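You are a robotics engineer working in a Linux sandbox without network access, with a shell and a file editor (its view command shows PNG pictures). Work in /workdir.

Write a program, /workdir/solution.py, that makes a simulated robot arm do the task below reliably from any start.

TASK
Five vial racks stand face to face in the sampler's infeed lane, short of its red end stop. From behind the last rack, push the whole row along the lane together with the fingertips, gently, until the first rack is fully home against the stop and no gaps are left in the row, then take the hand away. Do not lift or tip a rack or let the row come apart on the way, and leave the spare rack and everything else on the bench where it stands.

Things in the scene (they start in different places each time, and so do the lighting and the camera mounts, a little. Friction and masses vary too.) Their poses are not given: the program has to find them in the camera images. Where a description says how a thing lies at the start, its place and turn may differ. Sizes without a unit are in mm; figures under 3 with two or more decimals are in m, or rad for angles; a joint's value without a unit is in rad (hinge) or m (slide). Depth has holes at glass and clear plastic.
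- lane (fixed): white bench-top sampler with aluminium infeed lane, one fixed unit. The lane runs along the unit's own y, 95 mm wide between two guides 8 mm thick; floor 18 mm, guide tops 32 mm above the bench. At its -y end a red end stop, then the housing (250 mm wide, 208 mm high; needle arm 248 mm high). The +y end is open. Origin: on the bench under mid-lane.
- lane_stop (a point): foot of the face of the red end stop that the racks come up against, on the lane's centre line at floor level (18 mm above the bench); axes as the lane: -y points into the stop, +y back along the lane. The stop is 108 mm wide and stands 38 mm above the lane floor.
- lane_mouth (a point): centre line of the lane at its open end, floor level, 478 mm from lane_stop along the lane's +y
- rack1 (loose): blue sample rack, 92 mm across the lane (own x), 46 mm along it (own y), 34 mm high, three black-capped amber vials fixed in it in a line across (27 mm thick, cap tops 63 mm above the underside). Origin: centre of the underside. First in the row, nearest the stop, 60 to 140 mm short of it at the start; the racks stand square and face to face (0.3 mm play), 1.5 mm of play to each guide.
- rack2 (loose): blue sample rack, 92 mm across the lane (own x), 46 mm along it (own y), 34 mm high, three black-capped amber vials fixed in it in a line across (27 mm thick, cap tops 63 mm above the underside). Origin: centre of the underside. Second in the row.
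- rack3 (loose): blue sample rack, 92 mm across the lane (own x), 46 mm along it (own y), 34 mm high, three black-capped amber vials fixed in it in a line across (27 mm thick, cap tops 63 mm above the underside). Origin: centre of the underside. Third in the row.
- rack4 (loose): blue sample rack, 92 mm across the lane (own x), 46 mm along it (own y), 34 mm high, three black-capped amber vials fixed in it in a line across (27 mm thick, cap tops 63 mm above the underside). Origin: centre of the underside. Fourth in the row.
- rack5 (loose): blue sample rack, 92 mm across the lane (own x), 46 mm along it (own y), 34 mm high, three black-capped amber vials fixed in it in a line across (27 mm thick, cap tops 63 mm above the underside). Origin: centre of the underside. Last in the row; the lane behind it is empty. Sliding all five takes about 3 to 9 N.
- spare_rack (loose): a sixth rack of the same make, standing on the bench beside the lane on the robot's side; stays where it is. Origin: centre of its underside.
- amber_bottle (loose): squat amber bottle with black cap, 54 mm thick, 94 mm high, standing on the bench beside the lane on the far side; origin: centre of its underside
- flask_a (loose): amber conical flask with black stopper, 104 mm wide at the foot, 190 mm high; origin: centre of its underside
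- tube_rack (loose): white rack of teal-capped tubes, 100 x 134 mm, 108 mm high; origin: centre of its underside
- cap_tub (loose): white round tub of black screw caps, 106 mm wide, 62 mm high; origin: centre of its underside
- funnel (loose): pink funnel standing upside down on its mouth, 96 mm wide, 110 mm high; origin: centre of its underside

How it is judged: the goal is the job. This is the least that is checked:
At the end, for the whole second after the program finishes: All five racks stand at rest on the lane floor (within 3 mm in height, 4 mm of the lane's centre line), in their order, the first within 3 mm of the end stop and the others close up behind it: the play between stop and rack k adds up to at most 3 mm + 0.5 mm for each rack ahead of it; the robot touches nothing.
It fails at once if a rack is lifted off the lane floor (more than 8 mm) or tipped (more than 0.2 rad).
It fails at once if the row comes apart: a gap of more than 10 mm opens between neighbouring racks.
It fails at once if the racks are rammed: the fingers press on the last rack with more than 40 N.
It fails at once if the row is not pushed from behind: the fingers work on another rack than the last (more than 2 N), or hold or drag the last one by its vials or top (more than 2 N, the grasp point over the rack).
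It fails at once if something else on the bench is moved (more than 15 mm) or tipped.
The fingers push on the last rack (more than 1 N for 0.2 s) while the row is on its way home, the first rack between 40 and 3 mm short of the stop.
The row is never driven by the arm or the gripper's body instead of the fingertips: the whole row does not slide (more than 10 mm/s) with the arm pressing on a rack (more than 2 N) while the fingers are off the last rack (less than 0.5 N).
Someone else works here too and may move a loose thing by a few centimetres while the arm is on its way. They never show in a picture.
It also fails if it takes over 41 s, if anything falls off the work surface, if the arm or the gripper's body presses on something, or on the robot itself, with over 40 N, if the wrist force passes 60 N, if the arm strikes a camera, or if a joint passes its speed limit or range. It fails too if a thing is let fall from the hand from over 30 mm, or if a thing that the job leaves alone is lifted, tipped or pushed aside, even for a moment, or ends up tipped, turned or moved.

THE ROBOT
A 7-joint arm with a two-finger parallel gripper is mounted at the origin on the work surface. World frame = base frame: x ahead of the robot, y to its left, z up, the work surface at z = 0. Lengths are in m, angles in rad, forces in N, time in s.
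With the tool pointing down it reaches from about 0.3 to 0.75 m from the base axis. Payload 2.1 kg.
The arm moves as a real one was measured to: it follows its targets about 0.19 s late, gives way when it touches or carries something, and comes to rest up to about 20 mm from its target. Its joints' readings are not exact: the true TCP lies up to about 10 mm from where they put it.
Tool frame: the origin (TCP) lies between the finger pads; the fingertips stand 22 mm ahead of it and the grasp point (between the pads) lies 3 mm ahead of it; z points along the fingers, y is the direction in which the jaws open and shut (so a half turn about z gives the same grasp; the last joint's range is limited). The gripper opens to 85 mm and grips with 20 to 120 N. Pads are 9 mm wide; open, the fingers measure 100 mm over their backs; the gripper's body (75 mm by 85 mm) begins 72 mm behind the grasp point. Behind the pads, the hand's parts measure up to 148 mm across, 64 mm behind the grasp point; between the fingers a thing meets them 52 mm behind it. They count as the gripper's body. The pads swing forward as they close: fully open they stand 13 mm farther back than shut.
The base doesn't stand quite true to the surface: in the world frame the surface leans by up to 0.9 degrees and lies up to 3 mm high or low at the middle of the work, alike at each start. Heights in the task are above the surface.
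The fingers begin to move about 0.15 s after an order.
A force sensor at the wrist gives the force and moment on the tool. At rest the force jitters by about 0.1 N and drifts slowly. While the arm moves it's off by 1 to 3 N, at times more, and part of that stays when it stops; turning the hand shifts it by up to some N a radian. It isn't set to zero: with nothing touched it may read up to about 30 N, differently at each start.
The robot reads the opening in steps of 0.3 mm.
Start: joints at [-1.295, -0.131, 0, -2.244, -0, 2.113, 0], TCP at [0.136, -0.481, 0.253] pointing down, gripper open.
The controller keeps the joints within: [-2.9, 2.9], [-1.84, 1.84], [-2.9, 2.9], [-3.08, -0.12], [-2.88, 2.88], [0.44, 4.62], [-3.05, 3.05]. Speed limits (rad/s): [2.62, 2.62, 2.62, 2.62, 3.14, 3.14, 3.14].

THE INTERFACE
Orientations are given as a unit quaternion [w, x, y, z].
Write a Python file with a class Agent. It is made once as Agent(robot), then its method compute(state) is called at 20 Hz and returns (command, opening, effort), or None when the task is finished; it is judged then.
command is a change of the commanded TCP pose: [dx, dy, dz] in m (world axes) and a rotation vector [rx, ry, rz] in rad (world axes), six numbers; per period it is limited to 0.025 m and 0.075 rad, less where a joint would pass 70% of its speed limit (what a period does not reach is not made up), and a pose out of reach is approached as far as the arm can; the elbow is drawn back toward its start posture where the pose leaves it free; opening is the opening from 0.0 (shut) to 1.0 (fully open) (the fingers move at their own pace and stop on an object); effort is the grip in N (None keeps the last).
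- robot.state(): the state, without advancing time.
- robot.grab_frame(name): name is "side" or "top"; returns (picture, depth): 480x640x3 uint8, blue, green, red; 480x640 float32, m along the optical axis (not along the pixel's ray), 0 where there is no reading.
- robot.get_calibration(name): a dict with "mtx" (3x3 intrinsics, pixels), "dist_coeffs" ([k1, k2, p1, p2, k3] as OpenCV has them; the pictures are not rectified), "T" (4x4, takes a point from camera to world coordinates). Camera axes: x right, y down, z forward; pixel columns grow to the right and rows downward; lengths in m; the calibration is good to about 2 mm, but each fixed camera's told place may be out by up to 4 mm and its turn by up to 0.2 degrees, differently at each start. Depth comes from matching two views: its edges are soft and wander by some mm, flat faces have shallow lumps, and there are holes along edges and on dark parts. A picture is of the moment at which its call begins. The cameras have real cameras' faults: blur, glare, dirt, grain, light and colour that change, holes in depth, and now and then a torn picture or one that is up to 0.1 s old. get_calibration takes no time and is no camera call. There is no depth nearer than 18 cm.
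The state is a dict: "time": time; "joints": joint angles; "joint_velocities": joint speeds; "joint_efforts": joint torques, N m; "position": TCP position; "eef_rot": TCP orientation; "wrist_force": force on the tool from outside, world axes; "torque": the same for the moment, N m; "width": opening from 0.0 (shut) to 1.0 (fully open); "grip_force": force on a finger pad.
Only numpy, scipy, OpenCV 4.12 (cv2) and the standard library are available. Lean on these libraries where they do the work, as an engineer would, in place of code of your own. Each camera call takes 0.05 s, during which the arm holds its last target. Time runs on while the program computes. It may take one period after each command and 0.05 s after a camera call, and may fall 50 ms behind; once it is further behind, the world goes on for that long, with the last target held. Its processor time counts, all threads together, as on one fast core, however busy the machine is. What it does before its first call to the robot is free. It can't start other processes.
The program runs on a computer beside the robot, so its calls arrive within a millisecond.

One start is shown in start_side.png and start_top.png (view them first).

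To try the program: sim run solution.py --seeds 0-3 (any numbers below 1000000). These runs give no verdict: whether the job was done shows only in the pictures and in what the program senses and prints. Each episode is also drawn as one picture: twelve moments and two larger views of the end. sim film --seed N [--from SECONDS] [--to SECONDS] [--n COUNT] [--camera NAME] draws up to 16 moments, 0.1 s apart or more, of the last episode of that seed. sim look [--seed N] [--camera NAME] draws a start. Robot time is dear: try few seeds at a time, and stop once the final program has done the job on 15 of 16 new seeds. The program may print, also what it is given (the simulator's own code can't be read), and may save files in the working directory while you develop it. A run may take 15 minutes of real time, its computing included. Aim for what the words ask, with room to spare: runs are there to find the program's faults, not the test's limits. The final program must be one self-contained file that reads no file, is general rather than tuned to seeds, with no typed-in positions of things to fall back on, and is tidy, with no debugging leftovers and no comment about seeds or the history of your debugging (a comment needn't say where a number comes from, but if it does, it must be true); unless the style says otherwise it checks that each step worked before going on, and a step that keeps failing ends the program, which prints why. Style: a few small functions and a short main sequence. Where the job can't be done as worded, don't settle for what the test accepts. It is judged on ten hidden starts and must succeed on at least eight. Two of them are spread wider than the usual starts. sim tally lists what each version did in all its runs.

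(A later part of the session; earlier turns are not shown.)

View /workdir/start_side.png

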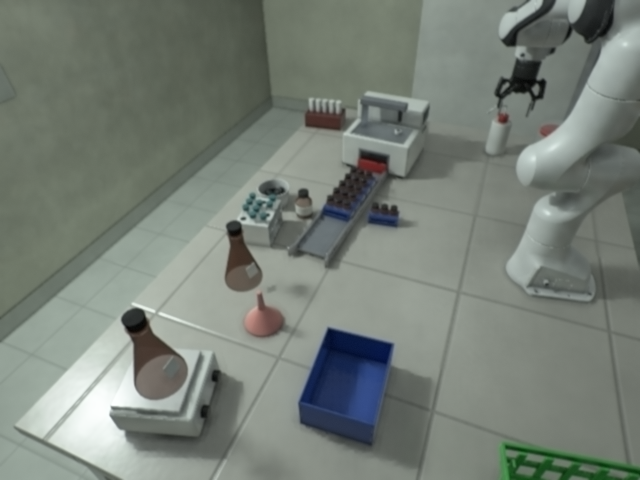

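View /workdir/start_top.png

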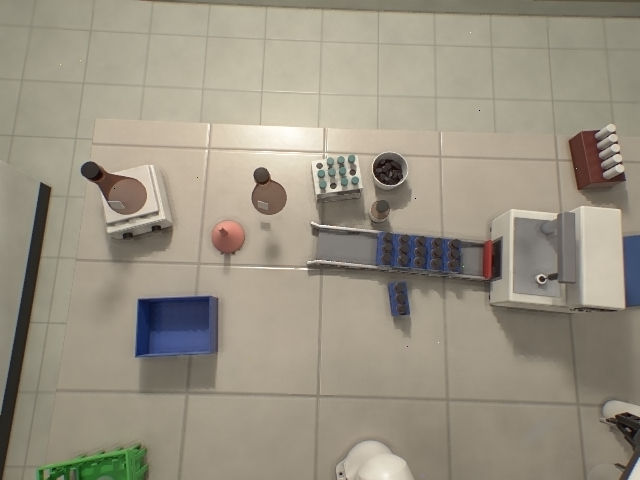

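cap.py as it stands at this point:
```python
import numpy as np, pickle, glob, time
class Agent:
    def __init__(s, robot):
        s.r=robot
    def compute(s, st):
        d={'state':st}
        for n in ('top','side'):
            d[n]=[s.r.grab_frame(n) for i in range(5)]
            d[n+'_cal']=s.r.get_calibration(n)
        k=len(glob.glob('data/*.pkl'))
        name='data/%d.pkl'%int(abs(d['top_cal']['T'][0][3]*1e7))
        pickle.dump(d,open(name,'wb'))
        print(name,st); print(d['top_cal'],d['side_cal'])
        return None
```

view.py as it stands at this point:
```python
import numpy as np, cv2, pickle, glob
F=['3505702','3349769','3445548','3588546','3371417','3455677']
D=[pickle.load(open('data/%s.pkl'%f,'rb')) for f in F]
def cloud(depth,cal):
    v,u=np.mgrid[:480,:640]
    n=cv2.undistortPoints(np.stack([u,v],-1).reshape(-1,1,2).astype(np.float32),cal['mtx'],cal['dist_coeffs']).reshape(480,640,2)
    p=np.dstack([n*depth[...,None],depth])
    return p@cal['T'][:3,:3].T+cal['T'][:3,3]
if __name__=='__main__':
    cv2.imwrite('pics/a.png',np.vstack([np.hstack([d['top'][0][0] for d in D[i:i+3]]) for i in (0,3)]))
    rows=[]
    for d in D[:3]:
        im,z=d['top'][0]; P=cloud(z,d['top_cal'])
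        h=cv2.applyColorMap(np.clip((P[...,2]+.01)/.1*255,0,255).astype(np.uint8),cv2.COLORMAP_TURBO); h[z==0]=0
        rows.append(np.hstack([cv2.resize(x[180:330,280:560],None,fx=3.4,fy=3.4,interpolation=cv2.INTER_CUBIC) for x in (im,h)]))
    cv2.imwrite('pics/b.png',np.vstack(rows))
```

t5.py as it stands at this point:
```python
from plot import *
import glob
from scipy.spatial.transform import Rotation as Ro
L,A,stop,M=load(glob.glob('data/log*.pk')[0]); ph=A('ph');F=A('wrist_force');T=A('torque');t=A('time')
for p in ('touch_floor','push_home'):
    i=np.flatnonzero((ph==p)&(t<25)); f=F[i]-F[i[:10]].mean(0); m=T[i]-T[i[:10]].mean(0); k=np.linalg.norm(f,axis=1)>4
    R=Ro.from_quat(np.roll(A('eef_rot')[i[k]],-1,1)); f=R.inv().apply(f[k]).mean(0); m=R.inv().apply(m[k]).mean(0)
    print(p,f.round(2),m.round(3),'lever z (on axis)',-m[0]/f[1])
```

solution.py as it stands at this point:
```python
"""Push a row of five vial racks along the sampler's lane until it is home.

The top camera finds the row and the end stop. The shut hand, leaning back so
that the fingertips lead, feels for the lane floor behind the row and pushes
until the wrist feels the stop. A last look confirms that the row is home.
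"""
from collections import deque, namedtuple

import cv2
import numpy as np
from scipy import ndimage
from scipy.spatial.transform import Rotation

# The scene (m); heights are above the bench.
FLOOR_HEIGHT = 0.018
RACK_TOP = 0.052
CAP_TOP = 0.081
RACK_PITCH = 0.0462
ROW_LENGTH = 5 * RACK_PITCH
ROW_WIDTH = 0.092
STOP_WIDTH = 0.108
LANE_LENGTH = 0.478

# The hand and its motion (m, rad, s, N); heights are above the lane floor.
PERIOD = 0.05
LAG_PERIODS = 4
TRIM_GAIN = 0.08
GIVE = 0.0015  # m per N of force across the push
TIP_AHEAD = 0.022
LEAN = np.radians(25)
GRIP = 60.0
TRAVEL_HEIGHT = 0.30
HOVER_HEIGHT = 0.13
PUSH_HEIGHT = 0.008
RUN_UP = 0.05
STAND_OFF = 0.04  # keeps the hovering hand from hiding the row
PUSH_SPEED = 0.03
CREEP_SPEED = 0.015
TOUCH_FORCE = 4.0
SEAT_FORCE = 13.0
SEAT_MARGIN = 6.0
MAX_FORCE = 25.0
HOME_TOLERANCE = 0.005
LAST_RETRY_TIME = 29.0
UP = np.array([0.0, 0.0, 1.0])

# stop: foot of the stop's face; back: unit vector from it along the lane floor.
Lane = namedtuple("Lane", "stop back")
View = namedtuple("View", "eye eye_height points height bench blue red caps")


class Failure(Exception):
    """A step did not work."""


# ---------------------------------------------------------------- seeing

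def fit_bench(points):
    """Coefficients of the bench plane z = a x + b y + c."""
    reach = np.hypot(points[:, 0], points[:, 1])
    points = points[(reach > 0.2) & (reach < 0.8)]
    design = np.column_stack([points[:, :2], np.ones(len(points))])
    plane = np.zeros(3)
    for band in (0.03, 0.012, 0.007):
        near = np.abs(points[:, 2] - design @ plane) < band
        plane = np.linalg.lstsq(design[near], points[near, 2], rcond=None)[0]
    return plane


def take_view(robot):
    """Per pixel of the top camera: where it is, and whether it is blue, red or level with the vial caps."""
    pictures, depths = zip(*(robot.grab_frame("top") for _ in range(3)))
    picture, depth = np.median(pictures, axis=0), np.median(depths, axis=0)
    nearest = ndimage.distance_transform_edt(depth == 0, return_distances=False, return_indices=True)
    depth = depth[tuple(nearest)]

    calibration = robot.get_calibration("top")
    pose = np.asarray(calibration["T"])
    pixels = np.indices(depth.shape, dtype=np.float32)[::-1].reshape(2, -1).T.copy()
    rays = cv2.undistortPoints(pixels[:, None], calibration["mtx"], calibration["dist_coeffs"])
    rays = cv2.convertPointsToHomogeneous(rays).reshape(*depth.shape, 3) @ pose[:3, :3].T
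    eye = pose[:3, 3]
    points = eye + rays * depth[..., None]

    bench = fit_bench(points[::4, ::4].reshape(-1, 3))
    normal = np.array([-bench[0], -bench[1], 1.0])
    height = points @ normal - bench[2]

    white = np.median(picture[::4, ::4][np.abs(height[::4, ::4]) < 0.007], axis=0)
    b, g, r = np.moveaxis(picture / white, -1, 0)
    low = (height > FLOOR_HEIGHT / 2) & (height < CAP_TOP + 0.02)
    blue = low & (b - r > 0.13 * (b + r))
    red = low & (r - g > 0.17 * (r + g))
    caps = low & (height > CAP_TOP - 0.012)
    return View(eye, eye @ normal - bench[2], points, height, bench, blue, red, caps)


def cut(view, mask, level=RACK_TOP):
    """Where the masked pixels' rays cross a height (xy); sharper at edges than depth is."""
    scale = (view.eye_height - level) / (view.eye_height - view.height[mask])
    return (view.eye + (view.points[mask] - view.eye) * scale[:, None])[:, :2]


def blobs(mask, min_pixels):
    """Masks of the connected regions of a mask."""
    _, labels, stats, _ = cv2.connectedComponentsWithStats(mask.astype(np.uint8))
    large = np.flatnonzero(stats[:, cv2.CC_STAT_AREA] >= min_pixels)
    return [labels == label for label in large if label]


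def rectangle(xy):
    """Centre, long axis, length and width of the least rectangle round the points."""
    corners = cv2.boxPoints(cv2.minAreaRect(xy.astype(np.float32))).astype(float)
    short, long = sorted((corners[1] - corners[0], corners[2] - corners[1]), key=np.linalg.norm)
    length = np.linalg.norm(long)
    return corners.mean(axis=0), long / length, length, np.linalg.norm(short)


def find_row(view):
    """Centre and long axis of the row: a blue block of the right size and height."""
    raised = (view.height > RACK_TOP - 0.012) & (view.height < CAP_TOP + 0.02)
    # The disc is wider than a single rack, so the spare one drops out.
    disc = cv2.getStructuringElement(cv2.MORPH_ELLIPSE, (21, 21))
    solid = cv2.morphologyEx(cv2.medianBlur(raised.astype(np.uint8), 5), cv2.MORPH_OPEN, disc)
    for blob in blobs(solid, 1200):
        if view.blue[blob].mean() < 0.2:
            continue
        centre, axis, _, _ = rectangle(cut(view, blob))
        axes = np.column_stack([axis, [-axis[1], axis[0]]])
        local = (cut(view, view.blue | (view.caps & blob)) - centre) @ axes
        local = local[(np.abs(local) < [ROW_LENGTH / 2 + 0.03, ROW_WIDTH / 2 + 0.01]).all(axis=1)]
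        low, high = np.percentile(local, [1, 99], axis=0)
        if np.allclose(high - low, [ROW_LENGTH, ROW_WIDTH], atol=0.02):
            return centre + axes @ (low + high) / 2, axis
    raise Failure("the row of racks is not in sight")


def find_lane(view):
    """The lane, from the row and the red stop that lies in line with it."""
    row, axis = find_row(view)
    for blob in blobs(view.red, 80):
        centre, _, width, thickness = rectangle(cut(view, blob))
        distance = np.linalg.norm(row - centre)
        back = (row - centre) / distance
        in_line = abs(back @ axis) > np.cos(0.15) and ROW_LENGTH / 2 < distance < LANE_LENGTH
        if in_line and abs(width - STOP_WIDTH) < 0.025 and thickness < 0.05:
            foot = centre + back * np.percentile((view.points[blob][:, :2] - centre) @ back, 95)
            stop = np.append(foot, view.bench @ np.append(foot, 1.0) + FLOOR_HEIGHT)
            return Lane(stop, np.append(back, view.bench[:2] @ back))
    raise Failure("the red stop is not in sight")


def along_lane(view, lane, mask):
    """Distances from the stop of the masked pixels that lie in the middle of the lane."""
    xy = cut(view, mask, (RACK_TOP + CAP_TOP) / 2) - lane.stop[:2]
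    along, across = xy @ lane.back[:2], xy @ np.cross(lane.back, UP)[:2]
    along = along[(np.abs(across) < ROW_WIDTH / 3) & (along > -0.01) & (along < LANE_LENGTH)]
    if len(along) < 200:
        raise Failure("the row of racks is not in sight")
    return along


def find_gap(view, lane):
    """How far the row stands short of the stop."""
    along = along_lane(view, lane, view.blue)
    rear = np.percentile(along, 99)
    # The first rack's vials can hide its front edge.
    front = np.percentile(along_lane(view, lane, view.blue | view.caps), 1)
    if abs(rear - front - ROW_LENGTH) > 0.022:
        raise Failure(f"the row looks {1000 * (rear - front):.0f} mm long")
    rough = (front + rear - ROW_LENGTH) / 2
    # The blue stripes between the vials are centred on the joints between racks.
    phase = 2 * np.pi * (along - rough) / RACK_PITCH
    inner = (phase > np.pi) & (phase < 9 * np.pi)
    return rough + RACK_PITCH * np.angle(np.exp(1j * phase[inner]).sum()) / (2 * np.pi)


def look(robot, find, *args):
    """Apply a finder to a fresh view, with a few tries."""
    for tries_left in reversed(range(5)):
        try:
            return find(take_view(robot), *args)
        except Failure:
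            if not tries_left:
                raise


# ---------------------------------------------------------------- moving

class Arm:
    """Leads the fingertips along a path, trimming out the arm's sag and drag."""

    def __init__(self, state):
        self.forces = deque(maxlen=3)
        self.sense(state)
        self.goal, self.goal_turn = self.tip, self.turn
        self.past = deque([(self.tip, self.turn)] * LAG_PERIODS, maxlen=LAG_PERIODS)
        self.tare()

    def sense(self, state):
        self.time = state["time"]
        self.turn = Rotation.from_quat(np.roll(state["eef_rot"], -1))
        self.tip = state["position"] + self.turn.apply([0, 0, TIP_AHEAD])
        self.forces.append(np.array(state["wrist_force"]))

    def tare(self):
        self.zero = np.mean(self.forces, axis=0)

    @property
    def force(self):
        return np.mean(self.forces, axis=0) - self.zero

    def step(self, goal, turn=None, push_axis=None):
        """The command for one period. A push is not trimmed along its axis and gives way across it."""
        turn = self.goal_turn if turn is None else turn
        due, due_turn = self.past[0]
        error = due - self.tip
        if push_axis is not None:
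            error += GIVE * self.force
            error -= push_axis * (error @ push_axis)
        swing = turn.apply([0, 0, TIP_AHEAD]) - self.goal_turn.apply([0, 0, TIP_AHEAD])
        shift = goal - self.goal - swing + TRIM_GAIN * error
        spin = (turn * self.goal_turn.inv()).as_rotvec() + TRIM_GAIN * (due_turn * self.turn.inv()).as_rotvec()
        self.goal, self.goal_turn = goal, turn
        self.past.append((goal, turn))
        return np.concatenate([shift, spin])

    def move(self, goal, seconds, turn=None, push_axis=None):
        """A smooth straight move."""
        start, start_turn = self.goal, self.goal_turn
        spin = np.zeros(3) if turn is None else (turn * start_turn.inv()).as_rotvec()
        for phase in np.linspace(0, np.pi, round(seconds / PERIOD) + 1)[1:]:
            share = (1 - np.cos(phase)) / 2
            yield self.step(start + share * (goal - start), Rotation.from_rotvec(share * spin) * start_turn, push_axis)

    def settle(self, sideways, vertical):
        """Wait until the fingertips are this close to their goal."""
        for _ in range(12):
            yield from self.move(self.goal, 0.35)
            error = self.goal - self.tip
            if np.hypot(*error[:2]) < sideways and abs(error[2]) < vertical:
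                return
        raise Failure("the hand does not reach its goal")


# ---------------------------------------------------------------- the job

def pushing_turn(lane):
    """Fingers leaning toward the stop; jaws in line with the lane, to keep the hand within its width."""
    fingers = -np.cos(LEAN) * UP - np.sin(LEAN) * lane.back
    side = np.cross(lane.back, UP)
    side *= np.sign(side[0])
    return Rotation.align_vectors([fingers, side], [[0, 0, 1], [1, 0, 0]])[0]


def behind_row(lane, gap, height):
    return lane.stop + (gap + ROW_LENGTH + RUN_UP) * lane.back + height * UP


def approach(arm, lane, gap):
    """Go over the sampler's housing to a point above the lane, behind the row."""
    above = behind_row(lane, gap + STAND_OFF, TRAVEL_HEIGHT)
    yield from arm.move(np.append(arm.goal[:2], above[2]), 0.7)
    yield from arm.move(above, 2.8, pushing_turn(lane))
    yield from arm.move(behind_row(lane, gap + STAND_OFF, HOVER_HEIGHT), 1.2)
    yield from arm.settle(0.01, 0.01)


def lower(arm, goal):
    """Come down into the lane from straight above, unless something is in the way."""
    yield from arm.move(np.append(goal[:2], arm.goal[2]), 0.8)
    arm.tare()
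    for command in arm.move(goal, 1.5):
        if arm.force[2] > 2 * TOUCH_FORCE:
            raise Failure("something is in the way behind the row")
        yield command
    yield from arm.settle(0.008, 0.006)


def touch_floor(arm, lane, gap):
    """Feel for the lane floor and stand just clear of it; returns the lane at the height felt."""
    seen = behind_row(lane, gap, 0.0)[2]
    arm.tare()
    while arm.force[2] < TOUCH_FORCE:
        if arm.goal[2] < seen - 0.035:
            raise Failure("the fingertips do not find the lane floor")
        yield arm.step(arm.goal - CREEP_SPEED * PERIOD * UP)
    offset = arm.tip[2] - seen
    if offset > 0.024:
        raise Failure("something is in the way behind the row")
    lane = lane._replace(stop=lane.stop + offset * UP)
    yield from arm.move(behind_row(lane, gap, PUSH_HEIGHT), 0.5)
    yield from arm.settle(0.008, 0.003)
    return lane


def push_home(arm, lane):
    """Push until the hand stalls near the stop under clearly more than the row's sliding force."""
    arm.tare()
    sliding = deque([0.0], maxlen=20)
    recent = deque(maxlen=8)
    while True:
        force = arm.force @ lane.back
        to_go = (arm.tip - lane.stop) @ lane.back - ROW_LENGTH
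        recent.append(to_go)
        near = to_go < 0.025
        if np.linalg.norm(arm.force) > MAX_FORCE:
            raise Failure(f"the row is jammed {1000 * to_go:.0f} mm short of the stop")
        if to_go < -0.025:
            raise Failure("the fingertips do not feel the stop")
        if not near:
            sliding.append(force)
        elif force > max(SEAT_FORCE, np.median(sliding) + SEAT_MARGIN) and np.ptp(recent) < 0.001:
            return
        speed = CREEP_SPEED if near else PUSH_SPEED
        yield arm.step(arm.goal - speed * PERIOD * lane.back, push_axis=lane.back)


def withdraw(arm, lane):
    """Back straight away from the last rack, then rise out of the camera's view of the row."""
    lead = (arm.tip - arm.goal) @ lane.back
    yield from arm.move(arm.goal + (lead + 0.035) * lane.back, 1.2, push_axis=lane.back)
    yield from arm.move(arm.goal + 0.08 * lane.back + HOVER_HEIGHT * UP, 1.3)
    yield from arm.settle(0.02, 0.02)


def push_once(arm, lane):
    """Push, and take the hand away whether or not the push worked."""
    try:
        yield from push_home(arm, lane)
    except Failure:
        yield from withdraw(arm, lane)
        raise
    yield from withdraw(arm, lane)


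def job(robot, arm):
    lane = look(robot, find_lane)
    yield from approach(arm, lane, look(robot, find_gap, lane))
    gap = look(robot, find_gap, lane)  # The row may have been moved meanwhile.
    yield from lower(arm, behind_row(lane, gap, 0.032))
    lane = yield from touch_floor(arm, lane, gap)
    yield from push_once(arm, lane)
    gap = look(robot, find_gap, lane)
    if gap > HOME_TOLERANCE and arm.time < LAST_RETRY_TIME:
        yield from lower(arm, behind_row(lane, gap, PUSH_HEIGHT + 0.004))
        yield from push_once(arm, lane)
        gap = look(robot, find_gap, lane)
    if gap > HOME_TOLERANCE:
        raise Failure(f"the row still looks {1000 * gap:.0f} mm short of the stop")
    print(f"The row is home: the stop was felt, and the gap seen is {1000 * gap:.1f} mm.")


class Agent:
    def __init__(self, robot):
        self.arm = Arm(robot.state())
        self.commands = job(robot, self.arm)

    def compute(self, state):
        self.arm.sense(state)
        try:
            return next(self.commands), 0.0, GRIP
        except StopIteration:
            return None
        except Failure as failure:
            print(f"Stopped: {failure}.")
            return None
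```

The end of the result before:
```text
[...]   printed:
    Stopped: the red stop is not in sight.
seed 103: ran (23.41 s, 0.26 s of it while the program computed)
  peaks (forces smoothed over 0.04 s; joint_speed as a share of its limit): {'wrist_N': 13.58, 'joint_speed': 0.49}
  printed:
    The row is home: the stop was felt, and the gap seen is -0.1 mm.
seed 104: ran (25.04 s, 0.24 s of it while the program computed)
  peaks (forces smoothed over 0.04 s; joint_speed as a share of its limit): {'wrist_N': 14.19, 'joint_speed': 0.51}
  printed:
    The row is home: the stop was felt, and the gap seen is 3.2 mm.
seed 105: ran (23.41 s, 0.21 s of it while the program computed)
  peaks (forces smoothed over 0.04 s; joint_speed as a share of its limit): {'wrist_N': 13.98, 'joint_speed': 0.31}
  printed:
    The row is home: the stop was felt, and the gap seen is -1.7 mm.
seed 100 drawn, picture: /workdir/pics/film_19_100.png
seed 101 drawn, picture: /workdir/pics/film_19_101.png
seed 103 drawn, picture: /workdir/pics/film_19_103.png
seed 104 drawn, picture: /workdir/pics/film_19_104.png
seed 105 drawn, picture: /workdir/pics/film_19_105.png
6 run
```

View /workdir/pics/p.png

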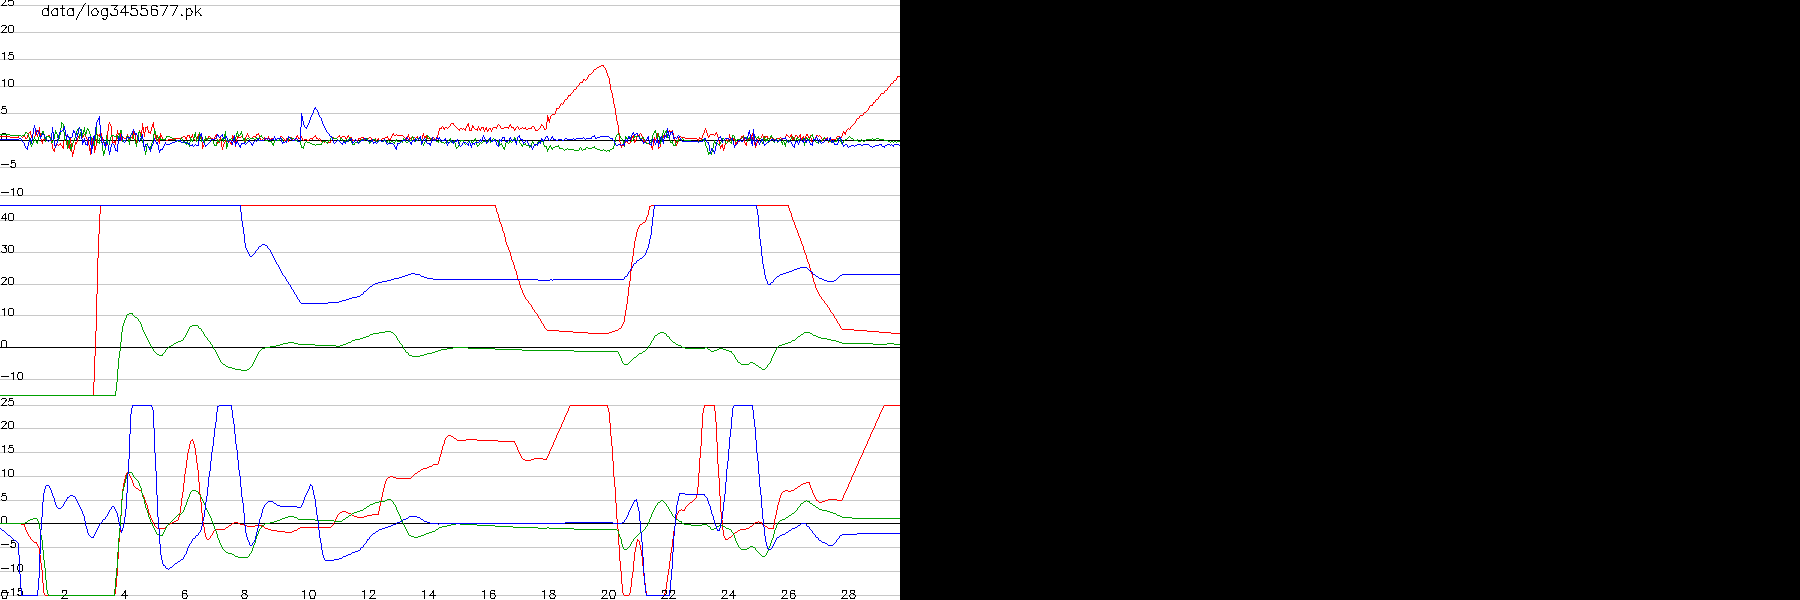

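```bash
cd /workdir; sed -i "s/for n in ('top','side')/for n in ('top',)/; s/print(name,st); print.*/print(name)/" cap.py; sim run cap.py --seeds 102 | grep data/; sim run cap.py --seeds 200-219 | grep -c data/
cat > t6.py <<'E'
import pickle,glob,numpy as np,cv2,solution as S,os
class R:
    def __init__(s,f,c,i=0): s.f=f; s.c=c; s.i=i
    def grab_frame(s,n): s.i+=1; return s.f[s.i%len(s.f)]
    def get_calibration(s,n): return s.c
ims=[]
for n in sorted(glob.glob('data/*.pkl'),key=os.path.getmtime)[6:]:
    d=pickle.load(open(n,'rb')); v=S.take_view(R(d['top'],d['top_cal']))
    try:
        lane=S.find_lane(v); o=(lane.stop.round(3),np.degrees(np.arcsin(lane.back[0])).round(1),round(S.find_gap(v,lane),4))
        o+=([np.round(S.rectangle(S.cut(v,b))[2:],3).tolist()+[int(b.sum())] for b in S.blobs(v.red,30) if np.linalg.norm(S.cut(v,b).mean(0)-lane.stop[:2])<.06],)
    except S.Failure as e: o=e
    print(n,o)
    im=d['top'][0][0]; m=(np.dstack([v.blue,v.caps,v.red])*255).astype(np.uint8)
    ims.append(np.vstack([im[170:350,240:540],m[170:350,240:540]]))
while len(ims)%6: ims.append(ims[0]*0)
cv2.imwrite('pics/b.png',np.vstack([np.hstack(ims[i:i+6]) for i in range(0,len(ims),6)]))
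E
python3 t6.py
```

View /workdir/pics/b.png

```text
    data/3441531.pkl
20
data/3441531.pkl the red stop is not in sight
data/3544927.pkl (array([ 0.54 , -0.313,  0.02 ]), np.float64(-9.2), np.float64(0.0965), [[0.11, 0.045, 473]])
data/3636588.pkl (array([ 0.514, -0.219,  0.024]), np.float64(3.9), np.float64(0.1045), [[0.109, 0.026, 338]])
data/3555362.pkl (array([ 0.544, -0.281,  0.024]), np.float64(-7.0), np.float64(0.1003), [[0.113, 0.036, 419]])
data/3741597.pkl (array([ 0.422, -0.306,  0.009]), np.float64(2.2), np.float64(0.1319), [[0.112, 0.032, 444]])
data/3659430.pkl (array([ 0.603, -0.338,  0.025]), np.float64(2.9), np.float64(0.071), [[0.104, 0.033, 379]])
data/3407686.pkl (array([ 0.485, -0.233,  0.012]), np.float64(1.9), np.float64(0.0759), [[0.106, 0.027, 344]])
data/3484234.pkl (array([ 0.496, -0.315,  0.016]), np.float64(0.2), np.float64(0.0704), [[0.101, 0.028, 322]])
data/3698393.pkl (array([ 0.452, -0.157,  0.024]), np.float64(-6.1), np.float64(0.0972), [[0.108, 0.025, 296]])
data/3718664.pkl (array([ 0.452, -0.312,  0.02 ]), np.float64(-5.7), np.float64(0.1224), [[0.102, 0.034, 371]])
data/3358827.pkl (array([ 0.459, -0.139,  0.018]), np.float64(8.2), np.float64(0.1175), [[0.11, 0.025, 303]])
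data/3552560.pkl the red stop is not in sight
data/3723217.pkl (array([ 0.536, -0.222,  0.007]), np.float64(-7.6), np.float64(0.1084), [[0.105, 0.03, 355]])
data/3673637.pkl (array([ 0.617, -0.156,  0.015]), np.float64(-11.7), np.float64(0.0701), [[0.11, 0.029, 348]])
data/3595806.pkl (array([ 0.648, -0.159,  0.018]), np.float64(-15.2), np.float64(0.1247), [[0.101, 0.026, 228]])
data/3727538.pkl (array([ 0.537, -0.215,  0.018]), np.float64(-2.5), np.float64(0.1261), [[0.103, 0.043, 428]])
data/3374754.pkl (array([ 0.644, -0.183,  0.02 ]), np.float64(-13.6), np.float64(0.0643), [[0.109, 0.031, 350]])
data/3748531.pkl (array([ 0.59 , -0.249,  0.011]), np.float64(-6.7), np.float64(0.1377), [[0.112, 0.034, 410]])
data/3623947.pkl (array([ 0.518, -0.187,  0.022]), np.float64(-8.3), np.float64(0.0816), [[0.105, 0.025, 299]])
data/3402160.pkl (array([ 0.535, -0.253,  0.012]), np.float64(-17.4), np.float64(0.1264), [[0.108, 0.047, 477]])
data/3512344.pkl the red stop is not in sight
```

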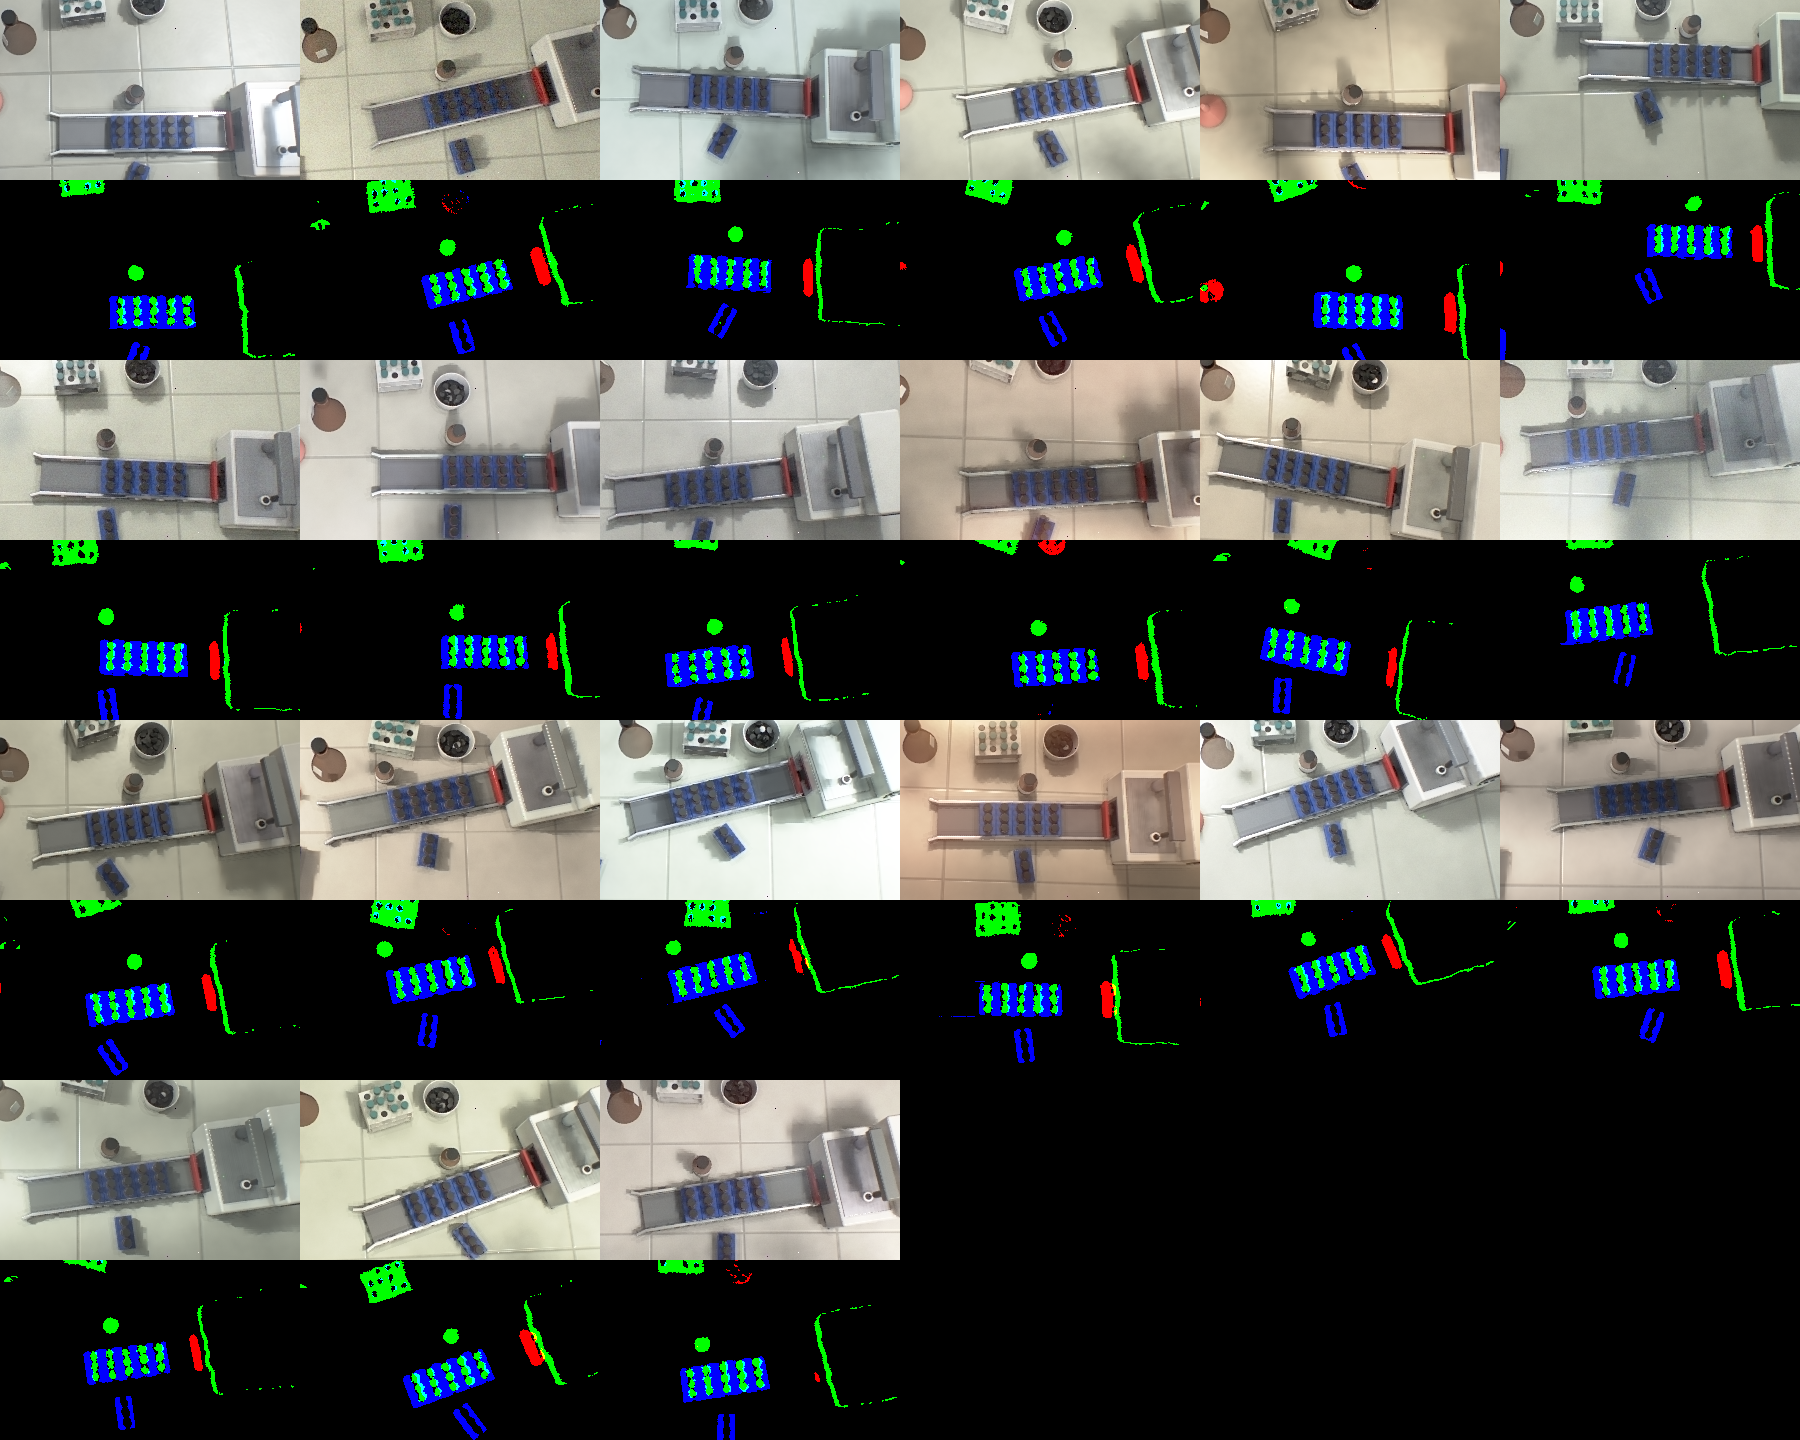

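```bash
cd /workdir; python3 - <<'E'
s=open('solution.py').read()
s=s.replace('bench blue red caps")','bench blueness redness low caps")')
s=s.replace("where it is, and whether it is blue, red or level with the vial caps.","where it is, its hue, and whether it is at lane or vial cap height.")
s=s.replace('''    b, g, r = np.moveaxis(picture / white, -1, 0)
''','''    b, g, r = np.moveaxis(cv2.GaussianBlur(picture + 1, (3, 3), 0) / white, -1, 0)
''')
s=s.replace('''    blue = low & (b - r > 0.13 * (b + r))
    red = low & (r - g > 0.17 * (r + g))
''','')
s=s.replace("bench, blue, red, caps)","bench, (b - r) / (b + r), (r - g) / (r + g), low, caps)")
a=s.index('def find_row'); b=s.index('    # The blue stripes')
s=s[:a]+'''def blue_part(view, region):
    """The pixels that are blue by the standard of their region, as glare can pale any colour."""
    region = region & view.low
    if not region.any():
        return region
    dull, vivid = np.percentile(view.blueness[region], [15, 90])
    return region & (view.blueness > dull + max(0.35 * (vivid - dull), 0.025))


def find_row(view):
    """Centre and long axis of the row: a partly blue block of the right size and height."""
    raised = view.low & (view.height > RACK_TOP - 0.012)
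    # The disc is wider than a single rack, so the spare one drops out.
    disc = cv2.getStructuringElement(cv2.MORPH_ELLIPSE, (21, 21))
    solid = cv2.morphologyEx(cv2.medianBlur(raised.astype(np.uint8), 5), cv2.MORPH_OPEN, disc)
    for blob in blobs(solid, 1200):
        blue = blue_part(view, ndimage.binary_dilation(blob, iterations=3))
        if blue[blob].mean() < 0.2 or view.caps[blob].mean() < 0.1:
            continue
        centre, axis, _, _ = rectangle(cut(view, blob))
        axes = np.column_stack([axis, [-axis[1], axis[0]]])
        local = (cut(view, blue | (view.caps & blob)) - centre) @ axes
        low, high = np.percentile(local, [1, 99], axis=0)
        if np.allclose(high - low, [ROW_LENGTH, ROW_WIDTH], atol=0.022):
            return centre + axes @ (low + high) / 2, axis
    raise Failure("the row of racks is not in sight")


def stop_candidates(view, row, axis):
    """(misfit in width, lane) for each reddish bar that stands across the row's line."""
    offset = view.points[..., :2] - row
    along, across = np.abs(offset @ axis), np.abs(offset @ [-axis[1], axis[0]])
    region = view.low & ~view.caps & (across < STOP_WIDTH) & (along > ROW_LENGTH / 2) & (along < LANE_LENGTH)
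    redness = view.redness - np.median(view.redness[region])
    for level in np.geomspace(0.3, 0.025, 10):
        for blob in blobs(region & (redness > level), 120):
            centre, bar, width, thickness = rectangle(cut(view, blob))
            back = (row - centre) / np.linalg.norm(row - centre)
            square = abs(back @ axis) > np.cos(0.15) and abs(back @ bar) < 0.25
            tall = np.percentile(view.height[blob], 90) > RACK_TOP - 0.012
            if square and tall and abs(width - STOP_WIDTH) < 0.025 and thickness < 0.05:
                face = blob & (view.height > FLOOR_HEIGHT + 0.012)
                foot = centre + back * np.percentile((view.points[face][:, :2] - centre) @ back, 98)
                stop = np.append(foot, view.bench @ np.append(foot, 1.0) + FLOOR_HEIGHT)
                yield abs(width - STOP_WIDTH), Lane(stop, np.append(back, view.bench[:2] @ back))


def find_lane(view):
    """The lane, from the row and the red stop that lies in line with it."""
    candidates = list(stop_candidates(view, *find_row(view)))
    if not candidates:
        raise Failure("the red stop is not in sight")
    return min(candidates, key=lambda candidate: candidate[0])[1]


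def find_gap(view, lane):
    """How far the row stands short of the stop."""
    xy = cut(view, view.low, (RACK_TOP + CAP_TOP) / 2) - lane.stop[:2]
    along, across = xy @ lane.back[:2], xy @ np.cross(lane.back, UP)[:2]
    inside = (np.abs(across) < ROW_WIDTH / 3) & (along > 0) & (along < LANE_LENGTH)
    blue = blue_part(view, inside)
    if blue.sum() < 200:
        raise Failure("the row of racks is not in sight")
'''+s[b:]
# work on flat arrays inside find_gap
a=s.index('def find_gap'); b=s.index('def look(')
s=s[:a]+'''def find_gap(view, lane):
    """How far the row stands short of the stop."""
    offset = view.points - lane.stop
    along, across = offset @ lane.back, offset @ np.cross(lane.back, UP)
    inside = (np.abs(across) < ROW_WIDTH / 3) & (along > 0) & (along < LANE_LENGTH)
    blue = blue_part(view, inside) & (view.height > FLOOR_HEIGHT + 0.015)
    if blue.sum() < 200:
        raise Failure("the row of racks is not in sight")
    stripes = (cut(view, blue, (RACK_TOP + CAP_TOP) / 2) - lane.stop[:2]) @ lane.back[:2]
    rear = np.percentile(stripes, 99)
    # The first rack's vials can hide its front edge.
    front = np.percentile(along[blue | (inside & view.caps)], 1)
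    if abs(rear - front - ROW_LENGTH) > 0.022:
        raise Failure(f"the row looks {1000 * (rear - front):.0f} mm long")
    rough = (front + rear - ROW_LENGTH) / 2
    # The blue stripes between the vials are centred on the joints between racks.
    phase = 2 * np.pi * (stripes - rough) / RACK_PITCH
    inner = (phase > np.pi) & (phase < 9 * np.pi)
    return rough + RACK_PITCH * np.angle(np.exp(1j * phase[inner]).sum()) / (2 * np.pi)


'''+s[b:]
open('solution.py','w').write(s)
E
cat > t6.py <<'E'
import pickle,glob,numpy as np,cv2,solution as S,os,time
class R:
    def __init__(s,f,c,i=0): s.f=f; s.c=c; s.i=i
    def grab_frame(s,n): s.i+=1; return s.f[s.i%len(s.f)]
    def get_calibration(s,n): return s.c
def rect(im,cal,lane,gap):
    Ti=np.linalg.inv(cal['T']); ac=np.cross(lane.back,S.UP)
    a,c=np.meshgrid(np.arange(.5,-.05,-.001),np.arange(-.07,.07,.001))
    P=lane.stop+a[...,None]*lane.back+c[...,None]*ac+[0,0,.034]
    uv=cv2.projectPoints(P.reshape(-1,3),cv2.Rodrigues(Ti[:3,:3])[0],Ti[:3,3],cal['mtx'],cal['dist_coeffs'])[0].reshape(*a.shape,2).astype(np.float32)
    x=cv2.remap(im,uv,None,cv2.INTER_CUBIC)
    for s in (0,gap,gap+.231): x[::2,int((.5-s)/.001)]=(0,255,0)
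    for s in (-.046,.046): x[int((s+.07)/.001),::3]=(0,255,0)
    return x
if __name__=='__main__':
  ims=[]
  for n in sorted(glob.glob('data/*.pkl'),key=os.path.getmtime):
    d=pickle.load(open(n,'rb')); out=[]
    for mode in range(3):
        fr=d['top']
        if mode==2: fr=[((f[0]*.45+100).astype(np.uint8),f[1]) for f in fr]
        t=time.process_time(); v=S.take_view(R(fr,d['top_cal'],2*mode))
        try:
            lane=S.find_lane(v); g=S.find_gap(v,lane)
            ins=(abs((v.points-lane.stop)@np.cross(lane.back,S.UP))<.03)
            out.append('%.3f %.4f %5.1f %.4f'%(*lane.stop[:2],np.degrees(np.arcsin(lane.back[0])),g))
            if mode==0: ims.append(rect(fr[0][0],d['top_cal'],lane,g))
        except S.Failure as e: out.append(str(e))
    print(n,' | '.join(out),round(time.process_time()-t,2))
  for n in glob.glob('data/log*.pk'):
    L=pickle.load(open(n,'rb')); fr=L['frames']; lane=S.find_lane(S.take_view(R([fr[0][0],fr[1][0]],L['cal'])))
    print(n,[round(S.find_gap(S.take_view(R([fr[i][0]],L['cal'])),lane),4) for i in (0,2,-1)])
  while len(ims)%3: ims.append(ims[0]*0)
  cv2.imwrite('pics/b.png',np.vstack([np.hstack(ims[i:i+3]) for i in range(0,len(ims),3)]))
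E
python3 t6.py
```

View /workdir/pics/b.png

```text
data/3588546.pkl 0.572 -0.2564  -6.1 0.0967 | 0.572 -0.2557  -6.1 0.0960 | 0.573 -0.2560  -6.4 0.0960 0.13
data/3445548.pkl 0.471 -0.2301   6.2 0.1171 | 0.471 -0.2301   6.2 0.1172 | 0.471 -0.2294   5.8 0.1162 0.13
data/3505702.pkl 0.448 -0.2201   7.6 0.1317 | 0.448 -0.2200   7.6 0.1315 | 0.446 -0.2197   7.7 0.1312 0.11
data/3349769.pkl 0.656 -0.2225 -16.1 0.0945 | 0.656 -0.2225 -16.1 0.0946 | 0.657 -0.2229 -16.5 0.0949 0.12
data/3455677.pkl 0.521 -0.2704   1.0 0.0929 | 0.521 -0.2706   0.9 0.0931 | 0.521 -0.2684   0.7 0.0907 0.11
data/3371417.pkl 0.471 -0.1588   6.5 0.0898 | 0.471 -0.1589   6.5 0.0899 | 0.471 -0.1601   6.6 0.0912 0.11
data/3441531.pkl 0.423 -0.2712   0.4 0.0960 | 0.425 -0.2713   0.1 0.0961 | 0.425 -0.2722   0.1 0.0976 0.11
data/3544927.pkl 0.540 -0.3139  -9.3 0.0979 | 0.541 -0.3132  -9.4 0.0972 | 0.541 -0.3145  -9.6 0.0986 0.11
data/3636588.pkl 0.514 -0.2189   4.2 0.1042 | 0.514 -0.2181   4.1 0.1035 | 0.514 -0.2191   3.8 0.1046 0.12
data/3555362.pkl 0.543 -0.2808  -6.6 0.0997 | 0.543 -0.2816  -6.6 0.1005 | 0.543 -0.2812  -6.8 0.1003 0.12
data/3741597.pkl 0.423 -0.3053   2.2 0.1313 | 0.423 -0.3021   2.2 0.1280 | 0.422 -0.3057   2.3 0.1317 0.11
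data/3659430.pkl 0.602 -0.3374   3.6 0.0705 | 0.602 -0.3375   3.6 0.0705 | 0.603 -0.3381   3.3 0.0711 0.12
data/3407686.pkl 0.484 -0.2317   2.6 0.0752 | 0.484 -0.2316   2.6 0.0750 | 0.484 -0.2316   2.7 0.0748 0.12
data/3484234.pkl 0.496 -0.3146   0.1 0.0702 | 0.496 -0.3139   0.1 0.0696 | 0.494 -0.3140   0.5 0.0697 0.11
data/3698393.pkl 0.452 -0.1556  -6.2 0.0957 | 0.452 -0.1549  -6.2 0.0951 | 0.454 -0.1567  -6.3 0.0973 0.12
data/3718664.pkl 0.450 -0.3113  -5.1 0.1214 | 0.450 -0.3109  -5.1 0.1209 | 0.450 -0.3116  -5.1 0.1216 0.12
data/3358827.pkl 0.460 -0.1384   8.2 0.1164 | 0.459 -0.1396   8.2 0.1177 | 0.460 -0.1388   8.1 0.1167 0.11
data/3552560.pkl 0.585 -0.1793  -8.5 0.1400 | 0.585 -0.1796  -8.5 0.1403 | 0.585 -0.1795  -8.6 0.1401 0.11
data/3723217.pkl 0.536 -0.2216  -7.6 0.1079 | 0.537 -0.2215  -7.7 0.1078 | 0.537 -0.2216  -7.7 0.1081 0.12
data/3673637.pkl 0.616 -0.1564 -11.3 0.0699 | 0.616 -0.1571 -11.3 0.0705 | 0.617 -0.1561 -11.8 0.0699 0.11
data/3595806.pkl 0.647 -0.1570 -15.0 0.1230 | 0.647 -0.1579 -15.0 0.1240 | 0.646 -0.1567 -14.9 0.1233 0.11
data/3727538.pkl 0.535 -0.2148  -1.9 0.1257 | 0.535 -0.2147  -1.9 0.1256 | 0.537 -0.2147  -2.2 0.1257 0.12
data/3374754.pkl 0.643 -0.1826 -13.2 0.0639 | 0.643 -0.1825 -13.2 0.0637 | 0.644 -0.1810 -13.6 0.0623 0.11
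data/3748531.pkl 0.590 -0.2486  -6.6 0.1368 | 0.590 -0.2481  -6.6 0.1363 | 0.592 -0.2503  -7.1 0.1387 0.11
data/3623947.pkl 0.517 -0.1872  -7.8 0.0821 | 0.517 -0.1862  -7.8 0.0810 | 0.517 -0.1866  -7.7 0.0811 0.11
data/3402160.pkl 0.534 -0.2523 -17.2 0.1258 | 0.534 -0.2524 -17.2 0.1258 | 0.534 -0.2529 -17.1 0.1264 0.11
data/3512344.pkl 0.488 -0.2083  -7.4 0.1324 | 0.489 -0.2090  -7.5 0.1332 | 0.491 -0.2082  -8.1 0.1331 0.11
data/log3455677.pk [np.float64(0.0921), np.float64(0.093), np.float64(0.002)]
```

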